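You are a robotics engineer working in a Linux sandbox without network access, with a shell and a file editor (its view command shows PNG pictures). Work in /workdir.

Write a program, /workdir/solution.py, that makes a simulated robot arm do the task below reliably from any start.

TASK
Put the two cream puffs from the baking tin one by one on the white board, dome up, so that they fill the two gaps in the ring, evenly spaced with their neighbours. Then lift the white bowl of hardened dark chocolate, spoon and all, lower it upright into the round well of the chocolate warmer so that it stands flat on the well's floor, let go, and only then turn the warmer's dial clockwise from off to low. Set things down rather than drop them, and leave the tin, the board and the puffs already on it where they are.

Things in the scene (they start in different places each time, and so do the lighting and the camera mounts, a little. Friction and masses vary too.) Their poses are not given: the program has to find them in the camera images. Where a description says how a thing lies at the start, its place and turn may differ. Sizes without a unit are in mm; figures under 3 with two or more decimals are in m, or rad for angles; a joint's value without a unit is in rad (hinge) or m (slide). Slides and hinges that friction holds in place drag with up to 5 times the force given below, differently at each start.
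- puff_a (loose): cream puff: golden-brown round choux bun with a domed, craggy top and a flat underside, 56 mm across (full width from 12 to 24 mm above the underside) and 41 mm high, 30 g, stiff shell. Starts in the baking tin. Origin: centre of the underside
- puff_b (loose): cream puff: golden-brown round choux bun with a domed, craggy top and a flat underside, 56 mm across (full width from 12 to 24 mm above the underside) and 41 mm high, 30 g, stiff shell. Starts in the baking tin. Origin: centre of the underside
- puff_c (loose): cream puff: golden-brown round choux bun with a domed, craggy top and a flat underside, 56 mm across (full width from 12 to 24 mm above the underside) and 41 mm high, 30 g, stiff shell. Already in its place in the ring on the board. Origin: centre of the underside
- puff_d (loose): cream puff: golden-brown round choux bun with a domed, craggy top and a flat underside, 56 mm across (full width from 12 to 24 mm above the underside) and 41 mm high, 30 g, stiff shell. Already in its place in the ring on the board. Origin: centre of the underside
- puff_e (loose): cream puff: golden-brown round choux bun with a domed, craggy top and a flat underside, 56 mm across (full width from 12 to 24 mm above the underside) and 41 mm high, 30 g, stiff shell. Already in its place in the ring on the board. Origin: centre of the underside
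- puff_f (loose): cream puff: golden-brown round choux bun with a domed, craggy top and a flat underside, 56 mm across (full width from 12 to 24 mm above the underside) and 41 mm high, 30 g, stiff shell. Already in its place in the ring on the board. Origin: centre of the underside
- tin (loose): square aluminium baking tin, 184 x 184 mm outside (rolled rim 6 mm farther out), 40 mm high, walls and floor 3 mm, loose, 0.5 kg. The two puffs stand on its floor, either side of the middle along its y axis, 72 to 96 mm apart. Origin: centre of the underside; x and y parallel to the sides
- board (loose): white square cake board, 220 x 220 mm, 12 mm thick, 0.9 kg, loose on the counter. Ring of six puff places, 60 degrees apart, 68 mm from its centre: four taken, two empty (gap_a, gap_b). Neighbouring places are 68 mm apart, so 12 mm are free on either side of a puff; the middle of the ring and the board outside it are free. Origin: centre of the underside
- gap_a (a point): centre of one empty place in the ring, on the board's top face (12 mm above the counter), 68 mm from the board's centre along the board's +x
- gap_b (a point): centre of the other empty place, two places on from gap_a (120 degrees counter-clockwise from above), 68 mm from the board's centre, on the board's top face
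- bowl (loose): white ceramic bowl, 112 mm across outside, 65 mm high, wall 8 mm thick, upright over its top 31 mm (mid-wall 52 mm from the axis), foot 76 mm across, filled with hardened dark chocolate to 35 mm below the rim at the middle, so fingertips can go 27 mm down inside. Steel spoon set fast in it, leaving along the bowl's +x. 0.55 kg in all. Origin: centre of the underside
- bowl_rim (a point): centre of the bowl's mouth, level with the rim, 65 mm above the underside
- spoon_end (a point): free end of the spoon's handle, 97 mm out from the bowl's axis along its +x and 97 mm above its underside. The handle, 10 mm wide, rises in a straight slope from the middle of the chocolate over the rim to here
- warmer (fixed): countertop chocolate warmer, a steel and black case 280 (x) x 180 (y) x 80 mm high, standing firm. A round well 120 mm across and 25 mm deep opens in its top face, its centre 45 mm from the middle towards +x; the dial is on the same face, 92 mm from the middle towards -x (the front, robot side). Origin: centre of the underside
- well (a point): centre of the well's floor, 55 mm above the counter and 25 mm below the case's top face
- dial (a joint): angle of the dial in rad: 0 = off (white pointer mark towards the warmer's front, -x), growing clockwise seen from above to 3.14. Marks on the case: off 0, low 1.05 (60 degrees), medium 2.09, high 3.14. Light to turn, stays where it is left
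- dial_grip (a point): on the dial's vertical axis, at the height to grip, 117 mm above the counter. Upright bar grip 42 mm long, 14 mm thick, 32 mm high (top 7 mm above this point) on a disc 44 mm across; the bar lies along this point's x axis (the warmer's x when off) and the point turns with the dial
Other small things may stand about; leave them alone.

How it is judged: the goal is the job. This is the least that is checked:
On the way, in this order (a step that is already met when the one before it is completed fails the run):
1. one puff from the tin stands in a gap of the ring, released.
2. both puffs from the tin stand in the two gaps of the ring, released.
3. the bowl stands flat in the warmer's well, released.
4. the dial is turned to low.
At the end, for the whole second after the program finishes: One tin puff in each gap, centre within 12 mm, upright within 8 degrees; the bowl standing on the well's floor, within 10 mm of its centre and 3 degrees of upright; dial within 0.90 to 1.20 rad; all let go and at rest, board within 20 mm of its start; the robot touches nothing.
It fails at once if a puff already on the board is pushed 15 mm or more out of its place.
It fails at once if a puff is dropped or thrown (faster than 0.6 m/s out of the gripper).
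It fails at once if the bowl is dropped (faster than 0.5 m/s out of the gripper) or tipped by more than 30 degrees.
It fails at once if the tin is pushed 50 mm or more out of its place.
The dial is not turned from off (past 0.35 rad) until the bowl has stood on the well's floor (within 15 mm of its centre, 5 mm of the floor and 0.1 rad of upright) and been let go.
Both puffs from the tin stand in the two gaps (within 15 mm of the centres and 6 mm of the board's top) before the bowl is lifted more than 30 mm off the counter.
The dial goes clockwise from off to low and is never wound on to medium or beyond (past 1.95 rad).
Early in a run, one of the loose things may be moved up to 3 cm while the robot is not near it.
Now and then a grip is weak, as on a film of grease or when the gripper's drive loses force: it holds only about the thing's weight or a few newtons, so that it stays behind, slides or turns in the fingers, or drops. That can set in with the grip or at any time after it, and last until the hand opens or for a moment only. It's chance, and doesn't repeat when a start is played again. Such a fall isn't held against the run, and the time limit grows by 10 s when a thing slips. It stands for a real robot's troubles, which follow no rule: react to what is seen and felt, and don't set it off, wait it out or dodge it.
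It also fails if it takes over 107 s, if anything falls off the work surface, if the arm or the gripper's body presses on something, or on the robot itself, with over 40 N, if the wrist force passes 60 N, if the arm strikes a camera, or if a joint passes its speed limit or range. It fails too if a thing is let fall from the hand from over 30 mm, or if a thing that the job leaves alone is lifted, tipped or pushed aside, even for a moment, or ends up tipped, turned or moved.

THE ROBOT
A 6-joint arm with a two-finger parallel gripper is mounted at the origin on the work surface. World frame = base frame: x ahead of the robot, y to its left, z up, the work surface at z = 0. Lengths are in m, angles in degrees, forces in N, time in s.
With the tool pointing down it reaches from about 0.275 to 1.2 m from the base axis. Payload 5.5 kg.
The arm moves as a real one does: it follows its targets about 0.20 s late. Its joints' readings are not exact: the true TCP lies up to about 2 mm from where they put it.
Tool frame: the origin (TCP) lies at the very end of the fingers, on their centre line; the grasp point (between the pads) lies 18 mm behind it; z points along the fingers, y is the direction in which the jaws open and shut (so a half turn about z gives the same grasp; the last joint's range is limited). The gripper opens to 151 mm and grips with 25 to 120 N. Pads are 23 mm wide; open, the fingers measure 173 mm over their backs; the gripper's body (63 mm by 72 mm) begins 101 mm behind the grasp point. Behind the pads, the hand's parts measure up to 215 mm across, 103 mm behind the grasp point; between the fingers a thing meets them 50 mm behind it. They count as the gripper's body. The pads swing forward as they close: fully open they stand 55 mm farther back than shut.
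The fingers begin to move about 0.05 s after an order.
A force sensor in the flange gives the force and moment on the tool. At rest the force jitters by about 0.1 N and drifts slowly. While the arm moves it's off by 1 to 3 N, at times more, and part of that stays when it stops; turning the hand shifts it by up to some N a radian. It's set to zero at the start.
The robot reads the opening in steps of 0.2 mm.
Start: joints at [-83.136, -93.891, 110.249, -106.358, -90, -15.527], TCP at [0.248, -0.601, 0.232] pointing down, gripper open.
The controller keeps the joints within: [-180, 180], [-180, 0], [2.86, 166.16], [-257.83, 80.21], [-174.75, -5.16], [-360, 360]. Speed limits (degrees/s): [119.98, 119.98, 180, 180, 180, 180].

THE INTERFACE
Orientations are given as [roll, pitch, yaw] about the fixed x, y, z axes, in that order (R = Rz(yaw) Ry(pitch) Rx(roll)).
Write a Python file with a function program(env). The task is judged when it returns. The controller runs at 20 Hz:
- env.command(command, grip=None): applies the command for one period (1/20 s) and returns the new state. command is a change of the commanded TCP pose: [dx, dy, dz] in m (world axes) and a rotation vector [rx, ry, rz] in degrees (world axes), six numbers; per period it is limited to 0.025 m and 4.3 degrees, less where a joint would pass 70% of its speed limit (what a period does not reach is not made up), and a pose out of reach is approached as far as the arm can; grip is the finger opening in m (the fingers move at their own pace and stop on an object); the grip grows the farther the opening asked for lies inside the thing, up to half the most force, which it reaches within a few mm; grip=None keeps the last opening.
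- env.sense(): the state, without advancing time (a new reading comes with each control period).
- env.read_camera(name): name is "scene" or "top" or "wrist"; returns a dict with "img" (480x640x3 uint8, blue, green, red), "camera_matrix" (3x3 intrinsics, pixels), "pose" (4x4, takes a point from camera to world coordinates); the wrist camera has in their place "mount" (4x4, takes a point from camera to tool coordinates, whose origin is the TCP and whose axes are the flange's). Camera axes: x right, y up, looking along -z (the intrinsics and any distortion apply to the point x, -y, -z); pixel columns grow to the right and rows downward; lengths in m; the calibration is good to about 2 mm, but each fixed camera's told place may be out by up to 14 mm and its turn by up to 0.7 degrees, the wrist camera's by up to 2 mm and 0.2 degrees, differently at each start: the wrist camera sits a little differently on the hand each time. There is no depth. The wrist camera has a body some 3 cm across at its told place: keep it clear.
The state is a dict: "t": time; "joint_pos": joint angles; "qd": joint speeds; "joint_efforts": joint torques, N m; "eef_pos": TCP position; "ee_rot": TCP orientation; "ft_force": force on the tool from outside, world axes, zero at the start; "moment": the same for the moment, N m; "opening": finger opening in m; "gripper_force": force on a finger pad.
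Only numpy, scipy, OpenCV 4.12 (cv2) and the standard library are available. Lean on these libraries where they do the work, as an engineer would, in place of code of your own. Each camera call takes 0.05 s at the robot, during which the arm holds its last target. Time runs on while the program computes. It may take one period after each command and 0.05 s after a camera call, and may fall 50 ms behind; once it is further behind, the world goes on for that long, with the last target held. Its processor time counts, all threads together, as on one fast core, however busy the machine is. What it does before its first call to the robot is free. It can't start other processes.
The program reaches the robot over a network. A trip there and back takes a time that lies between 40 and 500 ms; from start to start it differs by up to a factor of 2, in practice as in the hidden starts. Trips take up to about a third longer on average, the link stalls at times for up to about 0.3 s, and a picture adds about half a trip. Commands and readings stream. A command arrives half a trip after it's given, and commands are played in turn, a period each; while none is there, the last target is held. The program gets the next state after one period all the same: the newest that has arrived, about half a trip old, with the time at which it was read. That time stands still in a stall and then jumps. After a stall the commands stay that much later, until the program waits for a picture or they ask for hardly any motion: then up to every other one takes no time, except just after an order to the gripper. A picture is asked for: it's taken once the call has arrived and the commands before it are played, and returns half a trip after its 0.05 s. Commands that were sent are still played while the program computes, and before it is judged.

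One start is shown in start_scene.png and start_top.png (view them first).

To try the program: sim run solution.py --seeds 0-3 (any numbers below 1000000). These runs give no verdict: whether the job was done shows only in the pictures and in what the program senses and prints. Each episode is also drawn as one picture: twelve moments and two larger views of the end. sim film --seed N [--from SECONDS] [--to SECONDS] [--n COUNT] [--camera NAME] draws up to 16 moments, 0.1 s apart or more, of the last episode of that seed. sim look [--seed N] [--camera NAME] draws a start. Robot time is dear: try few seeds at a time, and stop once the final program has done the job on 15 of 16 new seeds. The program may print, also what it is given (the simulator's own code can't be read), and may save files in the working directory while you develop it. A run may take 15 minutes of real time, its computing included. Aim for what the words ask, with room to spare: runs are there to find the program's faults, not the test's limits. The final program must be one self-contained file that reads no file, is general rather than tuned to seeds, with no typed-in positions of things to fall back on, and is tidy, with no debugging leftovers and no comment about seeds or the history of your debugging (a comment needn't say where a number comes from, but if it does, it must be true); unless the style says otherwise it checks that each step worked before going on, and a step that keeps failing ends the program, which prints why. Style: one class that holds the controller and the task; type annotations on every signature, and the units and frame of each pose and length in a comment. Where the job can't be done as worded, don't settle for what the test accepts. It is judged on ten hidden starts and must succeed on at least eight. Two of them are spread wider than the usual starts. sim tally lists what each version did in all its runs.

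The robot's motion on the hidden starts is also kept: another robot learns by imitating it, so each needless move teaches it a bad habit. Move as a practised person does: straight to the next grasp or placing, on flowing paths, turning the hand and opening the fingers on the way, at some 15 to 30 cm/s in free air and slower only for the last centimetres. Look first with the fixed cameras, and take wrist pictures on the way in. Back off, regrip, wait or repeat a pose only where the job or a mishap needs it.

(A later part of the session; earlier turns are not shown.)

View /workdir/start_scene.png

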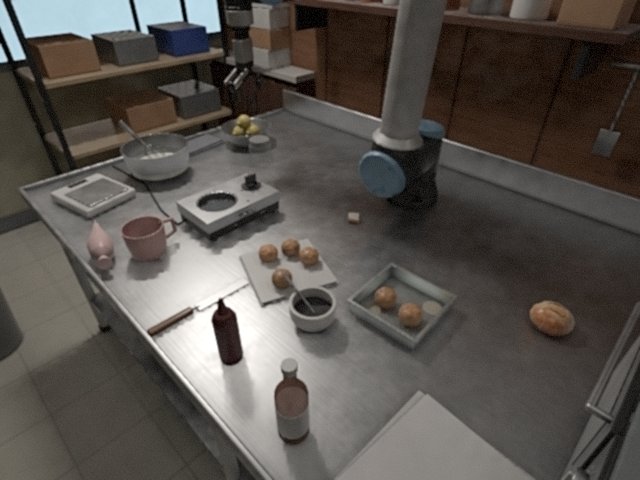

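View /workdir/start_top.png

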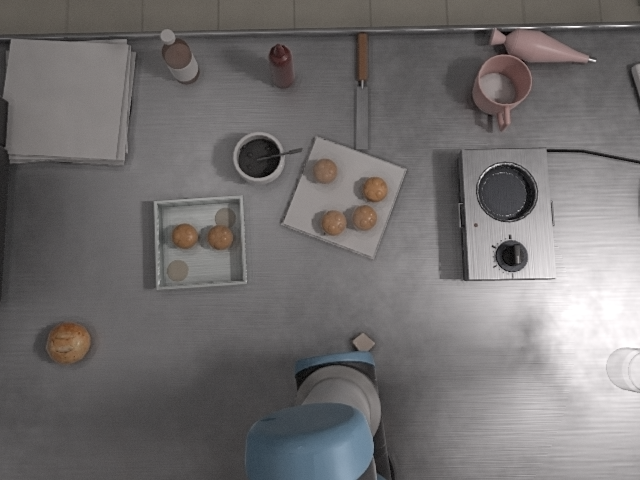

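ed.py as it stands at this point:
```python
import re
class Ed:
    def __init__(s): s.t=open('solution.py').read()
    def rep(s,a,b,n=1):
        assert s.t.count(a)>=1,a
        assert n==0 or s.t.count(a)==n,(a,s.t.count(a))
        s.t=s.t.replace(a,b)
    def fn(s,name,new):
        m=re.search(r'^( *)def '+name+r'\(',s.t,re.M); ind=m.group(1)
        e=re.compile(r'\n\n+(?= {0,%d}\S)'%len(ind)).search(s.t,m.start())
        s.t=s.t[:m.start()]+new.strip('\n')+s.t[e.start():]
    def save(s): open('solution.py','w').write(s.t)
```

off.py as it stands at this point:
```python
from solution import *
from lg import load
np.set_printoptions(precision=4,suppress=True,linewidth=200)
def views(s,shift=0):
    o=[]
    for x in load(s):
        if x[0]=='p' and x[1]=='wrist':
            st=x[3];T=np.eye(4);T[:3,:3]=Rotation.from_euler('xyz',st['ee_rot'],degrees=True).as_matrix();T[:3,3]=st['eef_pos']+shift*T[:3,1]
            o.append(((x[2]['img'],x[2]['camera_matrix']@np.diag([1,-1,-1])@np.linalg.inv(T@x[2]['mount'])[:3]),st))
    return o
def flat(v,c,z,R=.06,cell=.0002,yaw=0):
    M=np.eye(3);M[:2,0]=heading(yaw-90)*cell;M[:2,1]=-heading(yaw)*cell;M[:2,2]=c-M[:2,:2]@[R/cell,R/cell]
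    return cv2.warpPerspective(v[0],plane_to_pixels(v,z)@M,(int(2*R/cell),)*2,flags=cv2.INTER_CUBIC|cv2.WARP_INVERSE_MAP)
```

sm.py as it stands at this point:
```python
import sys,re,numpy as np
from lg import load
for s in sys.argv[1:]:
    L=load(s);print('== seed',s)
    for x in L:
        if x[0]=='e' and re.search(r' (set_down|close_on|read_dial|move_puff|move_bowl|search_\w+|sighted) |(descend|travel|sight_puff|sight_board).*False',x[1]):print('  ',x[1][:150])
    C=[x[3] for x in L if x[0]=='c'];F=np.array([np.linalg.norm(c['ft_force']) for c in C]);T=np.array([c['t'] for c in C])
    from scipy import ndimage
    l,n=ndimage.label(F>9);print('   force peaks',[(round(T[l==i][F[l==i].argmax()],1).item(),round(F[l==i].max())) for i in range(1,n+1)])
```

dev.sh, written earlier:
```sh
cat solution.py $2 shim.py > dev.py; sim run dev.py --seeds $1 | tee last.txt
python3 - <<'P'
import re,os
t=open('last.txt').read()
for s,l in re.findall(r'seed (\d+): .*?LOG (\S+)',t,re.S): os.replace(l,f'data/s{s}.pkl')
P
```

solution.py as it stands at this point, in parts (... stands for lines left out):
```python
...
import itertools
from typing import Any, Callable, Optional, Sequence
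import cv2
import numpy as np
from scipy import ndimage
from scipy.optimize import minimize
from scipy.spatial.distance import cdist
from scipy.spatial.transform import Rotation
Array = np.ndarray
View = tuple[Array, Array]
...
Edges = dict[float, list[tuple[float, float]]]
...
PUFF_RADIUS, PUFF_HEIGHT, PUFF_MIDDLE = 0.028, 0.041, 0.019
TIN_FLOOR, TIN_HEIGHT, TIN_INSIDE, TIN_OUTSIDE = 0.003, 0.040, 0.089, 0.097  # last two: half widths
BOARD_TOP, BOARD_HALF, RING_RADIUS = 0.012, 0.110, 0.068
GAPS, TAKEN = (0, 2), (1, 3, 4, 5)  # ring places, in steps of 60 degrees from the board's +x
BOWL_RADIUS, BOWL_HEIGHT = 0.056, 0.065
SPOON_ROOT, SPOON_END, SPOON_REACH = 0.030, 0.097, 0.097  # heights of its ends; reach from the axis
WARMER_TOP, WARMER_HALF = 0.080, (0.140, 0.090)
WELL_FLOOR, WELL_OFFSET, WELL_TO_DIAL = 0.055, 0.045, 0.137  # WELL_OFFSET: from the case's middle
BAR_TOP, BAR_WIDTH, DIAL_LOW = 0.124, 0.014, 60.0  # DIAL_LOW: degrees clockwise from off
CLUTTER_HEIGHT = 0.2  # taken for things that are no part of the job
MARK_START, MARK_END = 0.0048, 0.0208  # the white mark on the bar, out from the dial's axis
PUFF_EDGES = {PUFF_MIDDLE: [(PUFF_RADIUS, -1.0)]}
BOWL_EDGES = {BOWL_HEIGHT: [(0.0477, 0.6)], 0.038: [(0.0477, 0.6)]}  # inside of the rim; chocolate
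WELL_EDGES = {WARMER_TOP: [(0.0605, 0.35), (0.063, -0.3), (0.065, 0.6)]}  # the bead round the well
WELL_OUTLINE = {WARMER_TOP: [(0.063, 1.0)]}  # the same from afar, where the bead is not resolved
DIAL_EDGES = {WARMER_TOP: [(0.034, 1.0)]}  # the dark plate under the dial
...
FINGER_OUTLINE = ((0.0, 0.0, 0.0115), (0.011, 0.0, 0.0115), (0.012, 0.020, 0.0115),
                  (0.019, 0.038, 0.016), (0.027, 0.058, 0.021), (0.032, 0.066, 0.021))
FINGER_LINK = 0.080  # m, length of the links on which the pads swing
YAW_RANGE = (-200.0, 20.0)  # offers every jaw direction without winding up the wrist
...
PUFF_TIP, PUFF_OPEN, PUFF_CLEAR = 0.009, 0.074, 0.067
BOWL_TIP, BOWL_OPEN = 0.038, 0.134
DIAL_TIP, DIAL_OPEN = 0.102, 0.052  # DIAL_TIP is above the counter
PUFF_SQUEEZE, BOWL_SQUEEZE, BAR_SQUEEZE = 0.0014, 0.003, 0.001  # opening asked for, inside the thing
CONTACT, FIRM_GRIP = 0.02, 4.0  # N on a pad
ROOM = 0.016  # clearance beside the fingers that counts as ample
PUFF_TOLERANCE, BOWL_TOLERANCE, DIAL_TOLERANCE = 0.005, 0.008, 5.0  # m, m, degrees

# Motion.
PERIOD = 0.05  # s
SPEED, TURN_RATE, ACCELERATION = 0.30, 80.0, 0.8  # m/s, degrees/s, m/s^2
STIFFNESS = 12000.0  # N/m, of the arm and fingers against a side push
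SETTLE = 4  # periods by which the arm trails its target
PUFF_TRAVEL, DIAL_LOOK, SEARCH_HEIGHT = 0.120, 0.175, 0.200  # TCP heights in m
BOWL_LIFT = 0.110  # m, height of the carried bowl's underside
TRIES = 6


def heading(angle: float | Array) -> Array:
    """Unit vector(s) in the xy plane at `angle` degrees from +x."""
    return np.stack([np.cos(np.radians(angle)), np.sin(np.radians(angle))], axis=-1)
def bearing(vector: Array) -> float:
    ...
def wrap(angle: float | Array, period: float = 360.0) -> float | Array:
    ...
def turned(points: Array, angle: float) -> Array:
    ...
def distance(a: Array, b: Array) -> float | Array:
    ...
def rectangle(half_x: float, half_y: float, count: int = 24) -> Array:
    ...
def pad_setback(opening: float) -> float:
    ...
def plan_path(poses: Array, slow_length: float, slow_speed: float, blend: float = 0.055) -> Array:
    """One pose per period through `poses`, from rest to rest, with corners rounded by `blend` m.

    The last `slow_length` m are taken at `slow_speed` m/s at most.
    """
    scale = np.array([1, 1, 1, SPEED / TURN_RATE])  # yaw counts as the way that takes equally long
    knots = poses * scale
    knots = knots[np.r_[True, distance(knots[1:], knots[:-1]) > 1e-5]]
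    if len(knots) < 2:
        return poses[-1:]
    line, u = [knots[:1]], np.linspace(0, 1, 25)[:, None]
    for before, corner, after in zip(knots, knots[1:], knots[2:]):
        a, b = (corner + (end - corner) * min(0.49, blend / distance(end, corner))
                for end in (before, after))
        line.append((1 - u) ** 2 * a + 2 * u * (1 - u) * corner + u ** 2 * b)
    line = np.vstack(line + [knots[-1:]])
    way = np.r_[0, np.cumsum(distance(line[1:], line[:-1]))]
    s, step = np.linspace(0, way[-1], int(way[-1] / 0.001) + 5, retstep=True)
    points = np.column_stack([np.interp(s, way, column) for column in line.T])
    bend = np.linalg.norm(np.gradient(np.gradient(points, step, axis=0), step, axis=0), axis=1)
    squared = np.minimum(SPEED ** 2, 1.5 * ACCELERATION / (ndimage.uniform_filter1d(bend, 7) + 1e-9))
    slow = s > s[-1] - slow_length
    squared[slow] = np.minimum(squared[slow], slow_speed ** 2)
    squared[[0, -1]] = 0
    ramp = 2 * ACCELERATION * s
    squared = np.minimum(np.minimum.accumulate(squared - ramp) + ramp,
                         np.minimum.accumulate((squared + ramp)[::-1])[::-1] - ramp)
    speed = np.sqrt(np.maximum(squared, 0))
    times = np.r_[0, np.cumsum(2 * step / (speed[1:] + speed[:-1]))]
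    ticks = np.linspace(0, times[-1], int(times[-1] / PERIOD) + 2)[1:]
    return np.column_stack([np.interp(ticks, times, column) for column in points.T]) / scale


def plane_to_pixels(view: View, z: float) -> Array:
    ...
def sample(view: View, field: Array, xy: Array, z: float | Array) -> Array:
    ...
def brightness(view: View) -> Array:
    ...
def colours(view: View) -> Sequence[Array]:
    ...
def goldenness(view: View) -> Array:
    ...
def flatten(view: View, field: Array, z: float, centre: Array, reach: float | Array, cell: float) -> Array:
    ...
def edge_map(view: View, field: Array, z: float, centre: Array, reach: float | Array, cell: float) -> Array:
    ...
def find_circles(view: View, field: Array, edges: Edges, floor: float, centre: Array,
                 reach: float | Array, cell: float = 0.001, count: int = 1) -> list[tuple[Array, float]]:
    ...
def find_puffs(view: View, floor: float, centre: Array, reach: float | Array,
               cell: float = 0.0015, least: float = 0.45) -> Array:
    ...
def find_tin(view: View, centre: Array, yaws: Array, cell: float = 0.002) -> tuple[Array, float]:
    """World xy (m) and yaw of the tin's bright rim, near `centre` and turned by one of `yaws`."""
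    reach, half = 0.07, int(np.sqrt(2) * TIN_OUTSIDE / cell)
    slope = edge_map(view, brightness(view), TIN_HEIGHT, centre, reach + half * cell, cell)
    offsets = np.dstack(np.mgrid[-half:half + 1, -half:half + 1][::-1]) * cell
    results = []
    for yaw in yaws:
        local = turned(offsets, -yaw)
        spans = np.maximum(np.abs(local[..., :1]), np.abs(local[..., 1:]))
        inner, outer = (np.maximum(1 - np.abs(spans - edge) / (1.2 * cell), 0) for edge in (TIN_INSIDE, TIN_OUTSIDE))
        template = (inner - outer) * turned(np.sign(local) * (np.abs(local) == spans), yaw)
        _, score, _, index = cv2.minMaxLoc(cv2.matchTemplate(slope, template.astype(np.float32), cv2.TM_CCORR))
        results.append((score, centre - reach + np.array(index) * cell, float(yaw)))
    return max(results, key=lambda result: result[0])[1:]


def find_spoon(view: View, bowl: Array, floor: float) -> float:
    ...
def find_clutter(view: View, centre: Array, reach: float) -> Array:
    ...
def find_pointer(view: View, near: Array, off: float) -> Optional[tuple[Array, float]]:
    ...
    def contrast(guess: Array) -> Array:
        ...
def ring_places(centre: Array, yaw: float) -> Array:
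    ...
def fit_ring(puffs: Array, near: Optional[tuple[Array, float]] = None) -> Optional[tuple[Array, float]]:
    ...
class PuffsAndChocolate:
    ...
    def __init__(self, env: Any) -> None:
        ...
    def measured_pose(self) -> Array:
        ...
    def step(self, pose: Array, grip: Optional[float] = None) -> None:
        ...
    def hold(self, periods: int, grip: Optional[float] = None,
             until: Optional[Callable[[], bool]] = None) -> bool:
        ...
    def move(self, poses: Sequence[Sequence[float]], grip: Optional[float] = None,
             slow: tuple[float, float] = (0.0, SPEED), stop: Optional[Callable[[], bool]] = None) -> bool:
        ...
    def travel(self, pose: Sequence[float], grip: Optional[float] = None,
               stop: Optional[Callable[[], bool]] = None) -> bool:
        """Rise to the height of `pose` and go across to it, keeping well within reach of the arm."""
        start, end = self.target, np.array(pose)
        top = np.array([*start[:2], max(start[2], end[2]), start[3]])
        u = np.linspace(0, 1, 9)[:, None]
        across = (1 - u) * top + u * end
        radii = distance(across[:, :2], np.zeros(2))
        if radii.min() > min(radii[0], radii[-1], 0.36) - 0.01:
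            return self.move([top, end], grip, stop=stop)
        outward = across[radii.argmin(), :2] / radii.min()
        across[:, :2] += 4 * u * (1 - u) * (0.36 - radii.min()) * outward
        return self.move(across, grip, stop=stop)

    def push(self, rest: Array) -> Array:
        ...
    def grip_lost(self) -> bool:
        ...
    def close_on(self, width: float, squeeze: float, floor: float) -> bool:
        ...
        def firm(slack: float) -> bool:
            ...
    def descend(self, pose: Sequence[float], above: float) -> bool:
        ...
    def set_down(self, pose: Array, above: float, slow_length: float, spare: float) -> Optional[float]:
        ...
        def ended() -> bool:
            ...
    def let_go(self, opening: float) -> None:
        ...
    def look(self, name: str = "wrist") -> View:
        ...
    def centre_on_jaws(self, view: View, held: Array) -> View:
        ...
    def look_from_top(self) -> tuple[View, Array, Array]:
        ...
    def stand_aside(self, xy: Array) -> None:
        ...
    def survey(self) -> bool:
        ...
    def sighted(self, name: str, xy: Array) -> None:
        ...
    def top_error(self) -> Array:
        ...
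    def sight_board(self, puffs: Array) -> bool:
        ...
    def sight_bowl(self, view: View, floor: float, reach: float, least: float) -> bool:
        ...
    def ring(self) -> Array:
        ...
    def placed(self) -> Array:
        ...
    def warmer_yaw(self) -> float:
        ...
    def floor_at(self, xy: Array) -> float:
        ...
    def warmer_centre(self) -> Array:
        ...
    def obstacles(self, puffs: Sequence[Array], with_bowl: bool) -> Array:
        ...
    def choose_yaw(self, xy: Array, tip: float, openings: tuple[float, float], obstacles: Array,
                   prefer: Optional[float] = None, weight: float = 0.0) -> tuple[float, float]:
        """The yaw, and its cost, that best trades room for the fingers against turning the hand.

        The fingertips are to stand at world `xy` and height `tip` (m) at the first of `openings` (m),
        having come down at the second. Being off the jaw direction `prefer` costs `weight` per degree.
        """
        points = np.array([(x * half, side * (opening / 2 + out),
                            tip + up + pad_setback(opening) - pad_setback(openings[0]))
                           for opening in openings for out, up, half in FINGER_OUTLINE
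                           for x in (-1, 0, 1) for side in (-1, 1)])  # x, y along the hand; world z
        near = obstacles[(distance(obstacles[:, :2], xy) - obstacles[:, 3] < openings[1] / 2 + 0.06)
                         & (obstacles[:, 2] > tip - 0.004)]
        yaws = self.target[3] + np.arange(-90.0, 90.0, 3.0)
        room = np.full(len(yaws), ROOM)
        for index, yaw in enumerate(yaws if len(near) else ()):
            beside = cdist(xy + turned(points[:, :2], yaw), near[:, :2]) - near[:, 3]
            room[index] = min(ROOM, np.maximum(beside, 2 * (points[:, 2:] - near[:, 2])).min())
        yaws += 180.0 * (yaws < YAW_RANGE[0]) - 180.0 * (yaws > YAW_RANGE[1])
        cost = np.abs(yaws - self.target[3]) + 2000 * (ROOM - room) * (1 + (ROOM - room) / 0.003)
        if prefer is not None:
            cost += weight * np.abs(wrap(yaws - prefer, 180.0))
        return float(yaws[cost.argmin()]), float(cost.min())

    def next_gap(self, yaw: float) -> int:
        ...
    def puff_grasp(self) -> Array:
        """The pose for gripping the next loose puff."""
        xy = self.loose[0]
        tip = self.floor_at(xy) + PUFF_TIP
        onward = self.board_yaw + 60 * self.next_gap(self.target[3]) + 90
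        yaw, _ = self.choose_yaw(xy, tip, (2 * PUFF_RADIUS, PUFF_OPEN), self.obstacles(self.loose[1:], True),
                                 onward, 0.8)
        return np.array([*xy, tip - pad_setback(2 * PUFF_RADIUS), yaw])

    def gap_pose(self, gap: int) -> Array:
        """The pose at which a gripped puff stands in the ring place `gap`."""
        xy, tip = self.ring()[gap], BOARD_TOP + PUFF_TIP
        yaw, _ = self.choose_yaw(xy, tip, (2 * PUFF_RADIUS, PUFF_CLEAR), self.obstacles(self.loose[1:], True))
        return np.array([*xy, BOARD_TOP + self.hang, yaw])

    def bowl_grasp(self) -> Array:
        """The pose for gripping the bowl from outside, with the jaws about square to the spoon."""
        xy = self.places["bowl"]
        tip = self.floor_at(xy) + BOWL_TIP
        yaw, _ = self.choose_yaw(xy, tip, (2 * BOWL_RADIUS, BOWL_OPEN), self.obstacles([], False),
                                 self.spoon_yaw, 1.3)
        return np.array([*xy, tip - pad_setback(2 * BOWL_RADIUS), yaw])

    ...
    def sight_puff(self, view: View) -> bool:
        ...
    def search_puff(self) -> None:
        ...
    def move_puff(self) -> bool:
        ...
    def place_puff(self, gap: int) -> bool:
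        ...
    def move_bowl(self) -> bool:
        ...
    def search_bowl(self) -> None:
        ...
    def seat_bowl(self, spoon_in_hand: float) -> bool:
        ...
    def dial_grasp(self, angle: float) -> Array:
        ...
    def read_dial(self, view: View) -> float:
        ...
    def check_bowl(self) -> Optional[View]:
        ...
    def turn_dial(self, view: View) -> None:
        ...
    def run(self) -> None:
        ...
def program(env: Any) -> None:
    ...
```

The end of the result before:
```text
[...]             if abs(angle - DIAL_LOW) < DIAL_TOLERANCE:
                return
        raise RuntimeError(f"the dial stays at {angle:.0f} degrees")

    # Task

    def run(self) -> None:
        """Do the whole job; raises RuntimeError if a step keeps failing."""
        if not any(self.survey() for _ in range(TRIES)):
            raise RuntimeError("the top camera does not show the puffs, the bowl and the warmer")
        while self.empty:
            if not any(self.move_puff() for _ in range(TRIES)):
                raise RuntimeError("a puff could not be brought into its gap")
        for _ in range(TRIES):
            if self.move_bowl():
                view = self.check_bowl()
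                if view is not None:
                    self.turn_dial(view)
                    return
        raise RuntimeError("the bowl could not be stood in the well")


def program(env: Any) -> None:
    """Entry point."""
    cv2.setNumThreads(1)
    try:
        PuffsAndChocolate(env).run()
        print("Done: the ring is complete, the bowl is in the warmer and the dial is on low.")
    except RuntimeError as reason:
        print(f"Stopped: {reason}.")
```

```bash
cd /workdir; python3 - <<'E'
from ed import Ed
e=Ed()
e.rep("weight: float = 0.0) -> tuple[float, float]:\n        \"\"\"The yaw, and its cost, that best","weight: float = 0.0) -> float:\n        \"\"\"The yaw that best")
e.rep("return float(yaws[cost.argmin()]), float(cost.min())","return float(yaws[cost.argmin()])")
e.rep("yaw, _ = self.choose_yaw","yaw = self.choose_yaw",3)
e.rep("\n                                 onward, 0.8)","\n                              onward, 0.8)")
e.rep("\n                                 self.spoon_yaw, 1.3)","\n                              self.spoon_yaw, 1.3)")
e.rep("(1.2 * cell), 0) for edge in","(1.2 * cell), 0)\n                        for edge in")
e.rep("    bend = np.linalg","    # Squared speed along the way: limited in bends and at the end, then by acceleration both ways.\n    bend = np.linalg")
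e.rep("        cost = np.abs(yaws","        # In degrees of turn; a lack of room weighs ever more heavily.\n        cost = np.abs(yaws")
e.rep("        outward = across[radii","        # The straight way passes too near the base: bow it outward.\n        outward = across[radii")
e.rep("0.36) - 0.01","EASY_REACH) - 0.01");e.rep("(0.36 - radii","(EASY_REACH - radii")
e.rep("BOWL_LIFT = ","EASY_REACH = 0.36  # m from the base's axis, inside which the hand avoids passing\nBOWL_LIFT = ")
e.save()
E
sed -n 275,440p solution.py
cat > ev.py <<'E'
from off import *
import sys,re
for s in sys.argv[1:]:
    L=load(s);P=[x[2] for x in L if x[0]=='p' and x[1]=='top'];res=[]
    vs=[(p['img'],p['camera_matrix']@np.diag([1,-1,-1])@np.linalg.inv(p['pose'])[:3]) for p in(P[0],P[-1])]
    c,R=np.array([.55,0]),np.array([.35,.6]);r0=fit_ring(find_puffs(vs[0],.012,c,R,.002,.6))
    pf=find_puffs(vs[1],.012,r0[0],.15,.0015);r=fit_ring(pf,r0)
    err=distance(ring_places(*r)[:,None],pf).min(1)*1e3
    ev=[x[1] for x in L if x[0]=='e']
    g=lambda k:[e for e in ev if ' '+k in e]
    xy=lambda e:np.array(eval(re.search(r'\[.*?\]',e).group(0)))
    print(s,'gap err',err[[0,2]].round(1),'others',err[[1,3,4,5]].max().round(1),'board moved',round(distance(r[0],r0[0])*1e3,1),'bowl-well',round(distance(xy(g('sighted (bowl')[-1]),xy(g('sighted (well')[-1]))*1e3,1),'dial',g('read_dial')[-1].split()[4],'grips',len(g('close_on')),'pics',sum(x[0]=='p' for x in L)-1,'retries',[e.split()[0]+e.split()[1] for e in ev if re.search('move_(puff|bowl).*False',e)])
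E
bash dev.sh 112 | grep -v -e LOG -e printed -e drawn; bash dev.sh 125 | grep -v -e LOG -e printed -e drawn; python3 ev.py 112 125; python3 sm.py 112 125 | grep -e force -e set_down
```

```text
        """For guesses [mm along the mark, mm across it, direction] of the axis relative to `near`."""
        along, across = heading(guess[..., 2:]), heading(guess[..., 2:] + 90)
        xy = (near + (probes[:, 0] + guess[..., :1] / 1000)[..., None] * along
              + (probes[:, 1] + guess[..., 1:2] / 1000)[..., None] * across)
        return np.nan_to_num(sample(view, field, xy, BAR_TOP) @ probes[:, 2])

    directions = off - np.arange(-12, 120, 3)
    guesses = np.array(list(itertools.product(np.arange(-4, 2.1, 1.5), np.arange(-3, 3.1), directions)))
    start = guesses[contrast(guesses).argmax()]
    best = minimize(lambda guess: -contrast(guess), start, method="Nelder-Mead",
                    options={"initial_simplex": start + np.vstack([np.zeros(3), np.diag([0.7, 0.5, 2])]),
                             "xatol": 0.05, "fatol": 0.001})
    return (near + turned(best.x[:2] / 1000, best.x[2]), float(best.x[2])) if -best.fun > 0.15 else None


def ring_places(centre: Array, yaw: float) -> Array:
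    """World xy (m) of the six places of a ring with the given centre (m) and yaw."""
    return centre + RING_RADIUS * heading(yaw + 60.0 * np.arange(6))


def fit_ring(puffs: Array, near: Optional[tuple[Array, float]] = None) -> Optional[tuple[Array, float]]:
    """Centre (world xy, m) and yaw of the ring that best fits the puffs that were on the board.

    All four must be among `puffs`; given an earlier estimate `near`, two are enough.
    """
    model = ring_places(np.zeros(2), 0)[list(TAKEN)]
    best, best_score = None, (3.5 if near is None else 1.0)
    for (p, q), (a, b) in itertools.product(itertools.permutations(puffs, 2),
                                            itertools.combinations(model, 2)):
        if abs(distance(p, q) - distance(a, b)) > 0.007:
            continue
        yaw = bearing(q - p) - bearing(b - a)
        centre = (p + q) / 2 - turned((a + b) / 2, yaw)
        errors = distance((centre + turned(model, yaw))[:, None], puffs)
        matched = errors.min(axis=1) < 0.007
        score = matched.sum() - errors.min(axis=1)[matched].mean()
        if near is not None:
            shift = max(distance(centre, near[0]) / 0.07, abs(wrap(yaw - near[1])) / 25)
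            score = score - shift if shift < 1 else 0
        if score > best_score:
            best, best_score = (model[matched], puffs[errors.argmin(axis=1)[matched]]), score
    if best is None:
        return None
    (ideal, seen), as_complex = best, np.array([1, 1j])
    yaw = float(np.angle(np.vdot((ideal - ideal.mean(axis=0)) @ as_complex, seen @ as_complex), deg=True))
    return seen.mean(axis=0) - turned(ideal.mean(axis=0), yaw), yaw


class PuffsAndChocolate:
    """The arm's controller and the task."""

    def __init__(self, env: Any) -> None:
        self.env = env
        self.state: dict = env.sense()
        self.target: Array = self.measured_pose()  # the pose last commanded
        self.hang = 0.0  # m from the TCP down to the underside of the thing in the fingers
        self.felt: dict = self.state  # the last state in which the fingers pressed on something
        self.camera_shift = 0.0  # m along the tool's y axis: correction to the wrist camera's mount
        self.places: dict[str, Array] = {}  # world xy of tin, board, bowl, well and dial
        self.overview: dict[str, Array] = {}  # the same as the top camera first saw them
        self.errors: dict[str, Array] = {}  # first wrist sighting minus `overview`
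        self.clutter: Array = np.zeros((0, 2))  # world xy, by the top camera, of other things near the bowl
        self.tin_yaw = self.board_yaw = self.spoon_yaw = 0.0  # world, degrees
        self.loose: list[Array] = []  # world xy of the puffs still to be placed, the next one first
        self.empty: list[int] = list(GAPS)  # ring places still to be filled

    # Controller

    def measured_pose(self) -> Array:
        """The pose in the newest state."""
        return np.array([*self.state["eef_pos"], self.state["ee_rot"][2]])

    def step(self, pose: Array, grip: Optional[float] = None) -> None:
        """Command `pose`, and the opening `grip` (m) if given, for one period."""
        dx, dy, dz, turn = pose - self.target
        self.state = self.env.command([dx, dy, dz, 0.0, 0.0, turn], grip)
        self.target = pose
        if self.state["gripper_force"] > CONTACT:
            self.felt = self.state

    def hold(self, periods: int, grip: Optional[float] = None,
             until: Optional[Callable[[], bool]] = None) -> bool:
        """Stand still for `periods`; returns True as soon as `until` holds."""
        for count in range(periods):
            self.step(self.target, grip if count == 0 else None)
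            if until is not None and until():
                return True
        return False

    def move(self, poses: Sequence[Sequence[float]], grip: Optional[float] = None,
             slow: tuple[float, float] = (0.0, SPEED), stop: Optional[Callable[[], bool]] = None) -> bool:
        """Flow through `poses`; brakes and returns False if `stop` holds on the way.

        The opening `grip` (m) is set once the hand has left its starting place. `slow` is the length
        (m) and speed (m/s) of the last stretch.
        """
        path = plan_path(np.vstack([self.target, poses]), *slow)
        left = np.flatnonzero(distance(path[:, :2], self.target[:2]) > 0.01)
        grip_index = min(left[0] + SETTLE, len(path) - 1) if len(left) else len(path) - 1
        for index, pose in enumerate(path):
            self.step(pose, grip if index == grip_index else None)
            if stop is not None and stop():
                periods = int(distance(pose[:3], path[max(index - 1, 0), :3]) / 0.003)
                for ahead in np.cumsum(np.linspace(1, 0, periods + 2)[1:-1]):
                    self.step(np.array([np.interp(index + ahead, range(len(path)), axis) for axis in path.T]))
                return False
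        return True

    def travel(self, pose: Sequence[float], grip: Optional[float] = None,
               stop: Optional[Callable[[], bool]] = None) -> bool:
        """Rise to the height of `pose` and go across to it, keeping well within reach of the arm."""
        start, end = self.target, np.array(pose)
        top = np.array([*start[:2], max(start[2], end[2]), start[3]])
        u = np.linspace(0, 1, 9)[:, None]
        across = (1 - u) * top + u * end
        radii = distance(across[:, :2], np.zeros(2))
        if radii.min() > min(radii[0], radii[-1], EASY_REACH) - 0.01:
            return self.move([top, end], grip, stop=stop)
        # The straight way passes too near the base: bow it outward.
        outward = across[radii.argmin(), :2] / radii.min()
        across[:, :2] += 4 * u * (1 - u) * (EASY_REACH - radii.min()) * outward
        return self.move(across, grip, stop=stop)

    def push(self, rest: Array) -> Array:
        """The force on the tool (world, N) beyond the reading `rest`."""
        return self.state["ft_force"] - rest

    def grip_lost(self) -> bool:
        """Whether the fingers have had nothing between them for a moment; a weak grip is not lost."""
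        return self.state["gripper_force"] <= CONTACT and self.state["t"] - self.felt["t"] > 0.12

    def close_on(self, width: float, squeeze: float, floor: float) -> bool:
        """Grip a thing `width` m wide that stands at height `floor` (m); tells whether it is held firmly.

        The opening asked for lies `squeeze` m inside the thing, which sets the force.
        """
        def firm(slack: float) -> bool:
            return self.state["gripper_force"] > FIRM_GRIP and self.state["opening"] < width + slack

        self.step(self.target + [0, 0, 0.0008, 0])  # makes room for the pads, which swing down
        self.hold(SETTLE - 1)
        self.hold(30, width - squeeze, lambda: firm(0.0005))
        self.hang = self.state["eef_pos"][2] - floor
        return firm(0.006)

    def descend(self, pose: Sequence[float], above: float) -> bool:
        """Go over `pose` at the height `above` (m) and down to it; False if something is in the way."""
        rest = self.state["ft_force"]
        return self.move([[*pose[:2], above, pose[3]], pose], slow=(0.008, 0.06),
                         stop=lambda: np.linalg.norm(self.push(rest)) > 15.0)

    def set_down(self, pose: Array, above: float, slow_length: float, spare: float) -> Optional[float]:
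        """Go over `pose` at the height `above` (m), and down until the held thing is felt to stand.

        The last `slow_length` m are taken slowly; if nothing is felt at `pose`, the hand creeps on
        by up to `spare` m. Returns the TCP's height (m) at the touch, or None if there was none.
        """
        rest = self.state["ft_force"]
        touches: list[float] = []

        def ended() -> bool:
            height = self.state["eef_pos"][2]
            if self.push(rest)[2] > (3.5 if height < pose[2] + slow_length else 10.0):
                touches.append(height)
            return bool(touches) or self.grip_lost()

seed 112: ran (39.39 s, 0.38 s of it while the program computed)
  peaks (forces smoothed over 0.04 s; joint_speed as a share of its limit): {'wrist_N': 15.92, 'joint_speed': 0.42}
    Done: the ring is complete, the bowl is in the warmer and the dial is on low.
1 run
seed 125: ran (41.23 s, 0.47 s of it while the program computed)
  peaks (forces smoothed over 0.04 s; joint_speed as a share of its limit): {'wrist_N': 15.79, 'joint_speed': 0.43}
    Done: the ring is complete, the bowl is in the warmer and the dial is on low.
1 run
112 gap err [1.9 3.8] others 0.7 board moved 0.3 bowl-well 2.0 dial 58.4791 grips 4 pics 9 retries []
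125 gap err [2.  3.7] others 0.7 board moved 0.4 bowl-well 1.2 dial 60.0668 grips 4 pics 9 retries []
   9.93 set_down ([0.5946, -0.0812, 0.0172, -100.6092],0.0872,0.0040,0.0040) -> 0.0175 open=0.0550 gf=12.4
   18.84 set_down ([0.6821, -0.1627, 0.017, -142.6092],0.0870,0.0040,0.0040) -> 0.0174 open=0.0550 gf=17.4
   29.66 set_down ([0.6146, -0.3247, 0.0711, -53.371],0.1181,0.0070,0.0060) -> 0.0713 open=0.1095 gf=35.8
   force peaks [(6.4, 11), (10.3, 15), (19.2, 14), (24.3, 17), (30.0, 10), (35.5, 16)]
   10.54 set_down ([0.6108, 0.0378, 0.0171, -79.6084],0.0871,0.0040,0.0040) -> 0.0175 open=0.0550 gf=18.0
   19.69 set_down ([0.4951, 0.0374, 0.0171, -118.6084],0.0871,0.0040,0.0040) -> 0.0170 open=0.0550 gf=11.8
   31.75 set_down ([0.5948, -0.3256, 0.0803, -45.8856],0.1183,0.0070,0.0150) -> 0.0754 open=0.1095 gf=33.3
   force peaks [(6.4, 13), (6.7, 10), (10.8, 13), (15.3, 10), (35.7, 17)]
```

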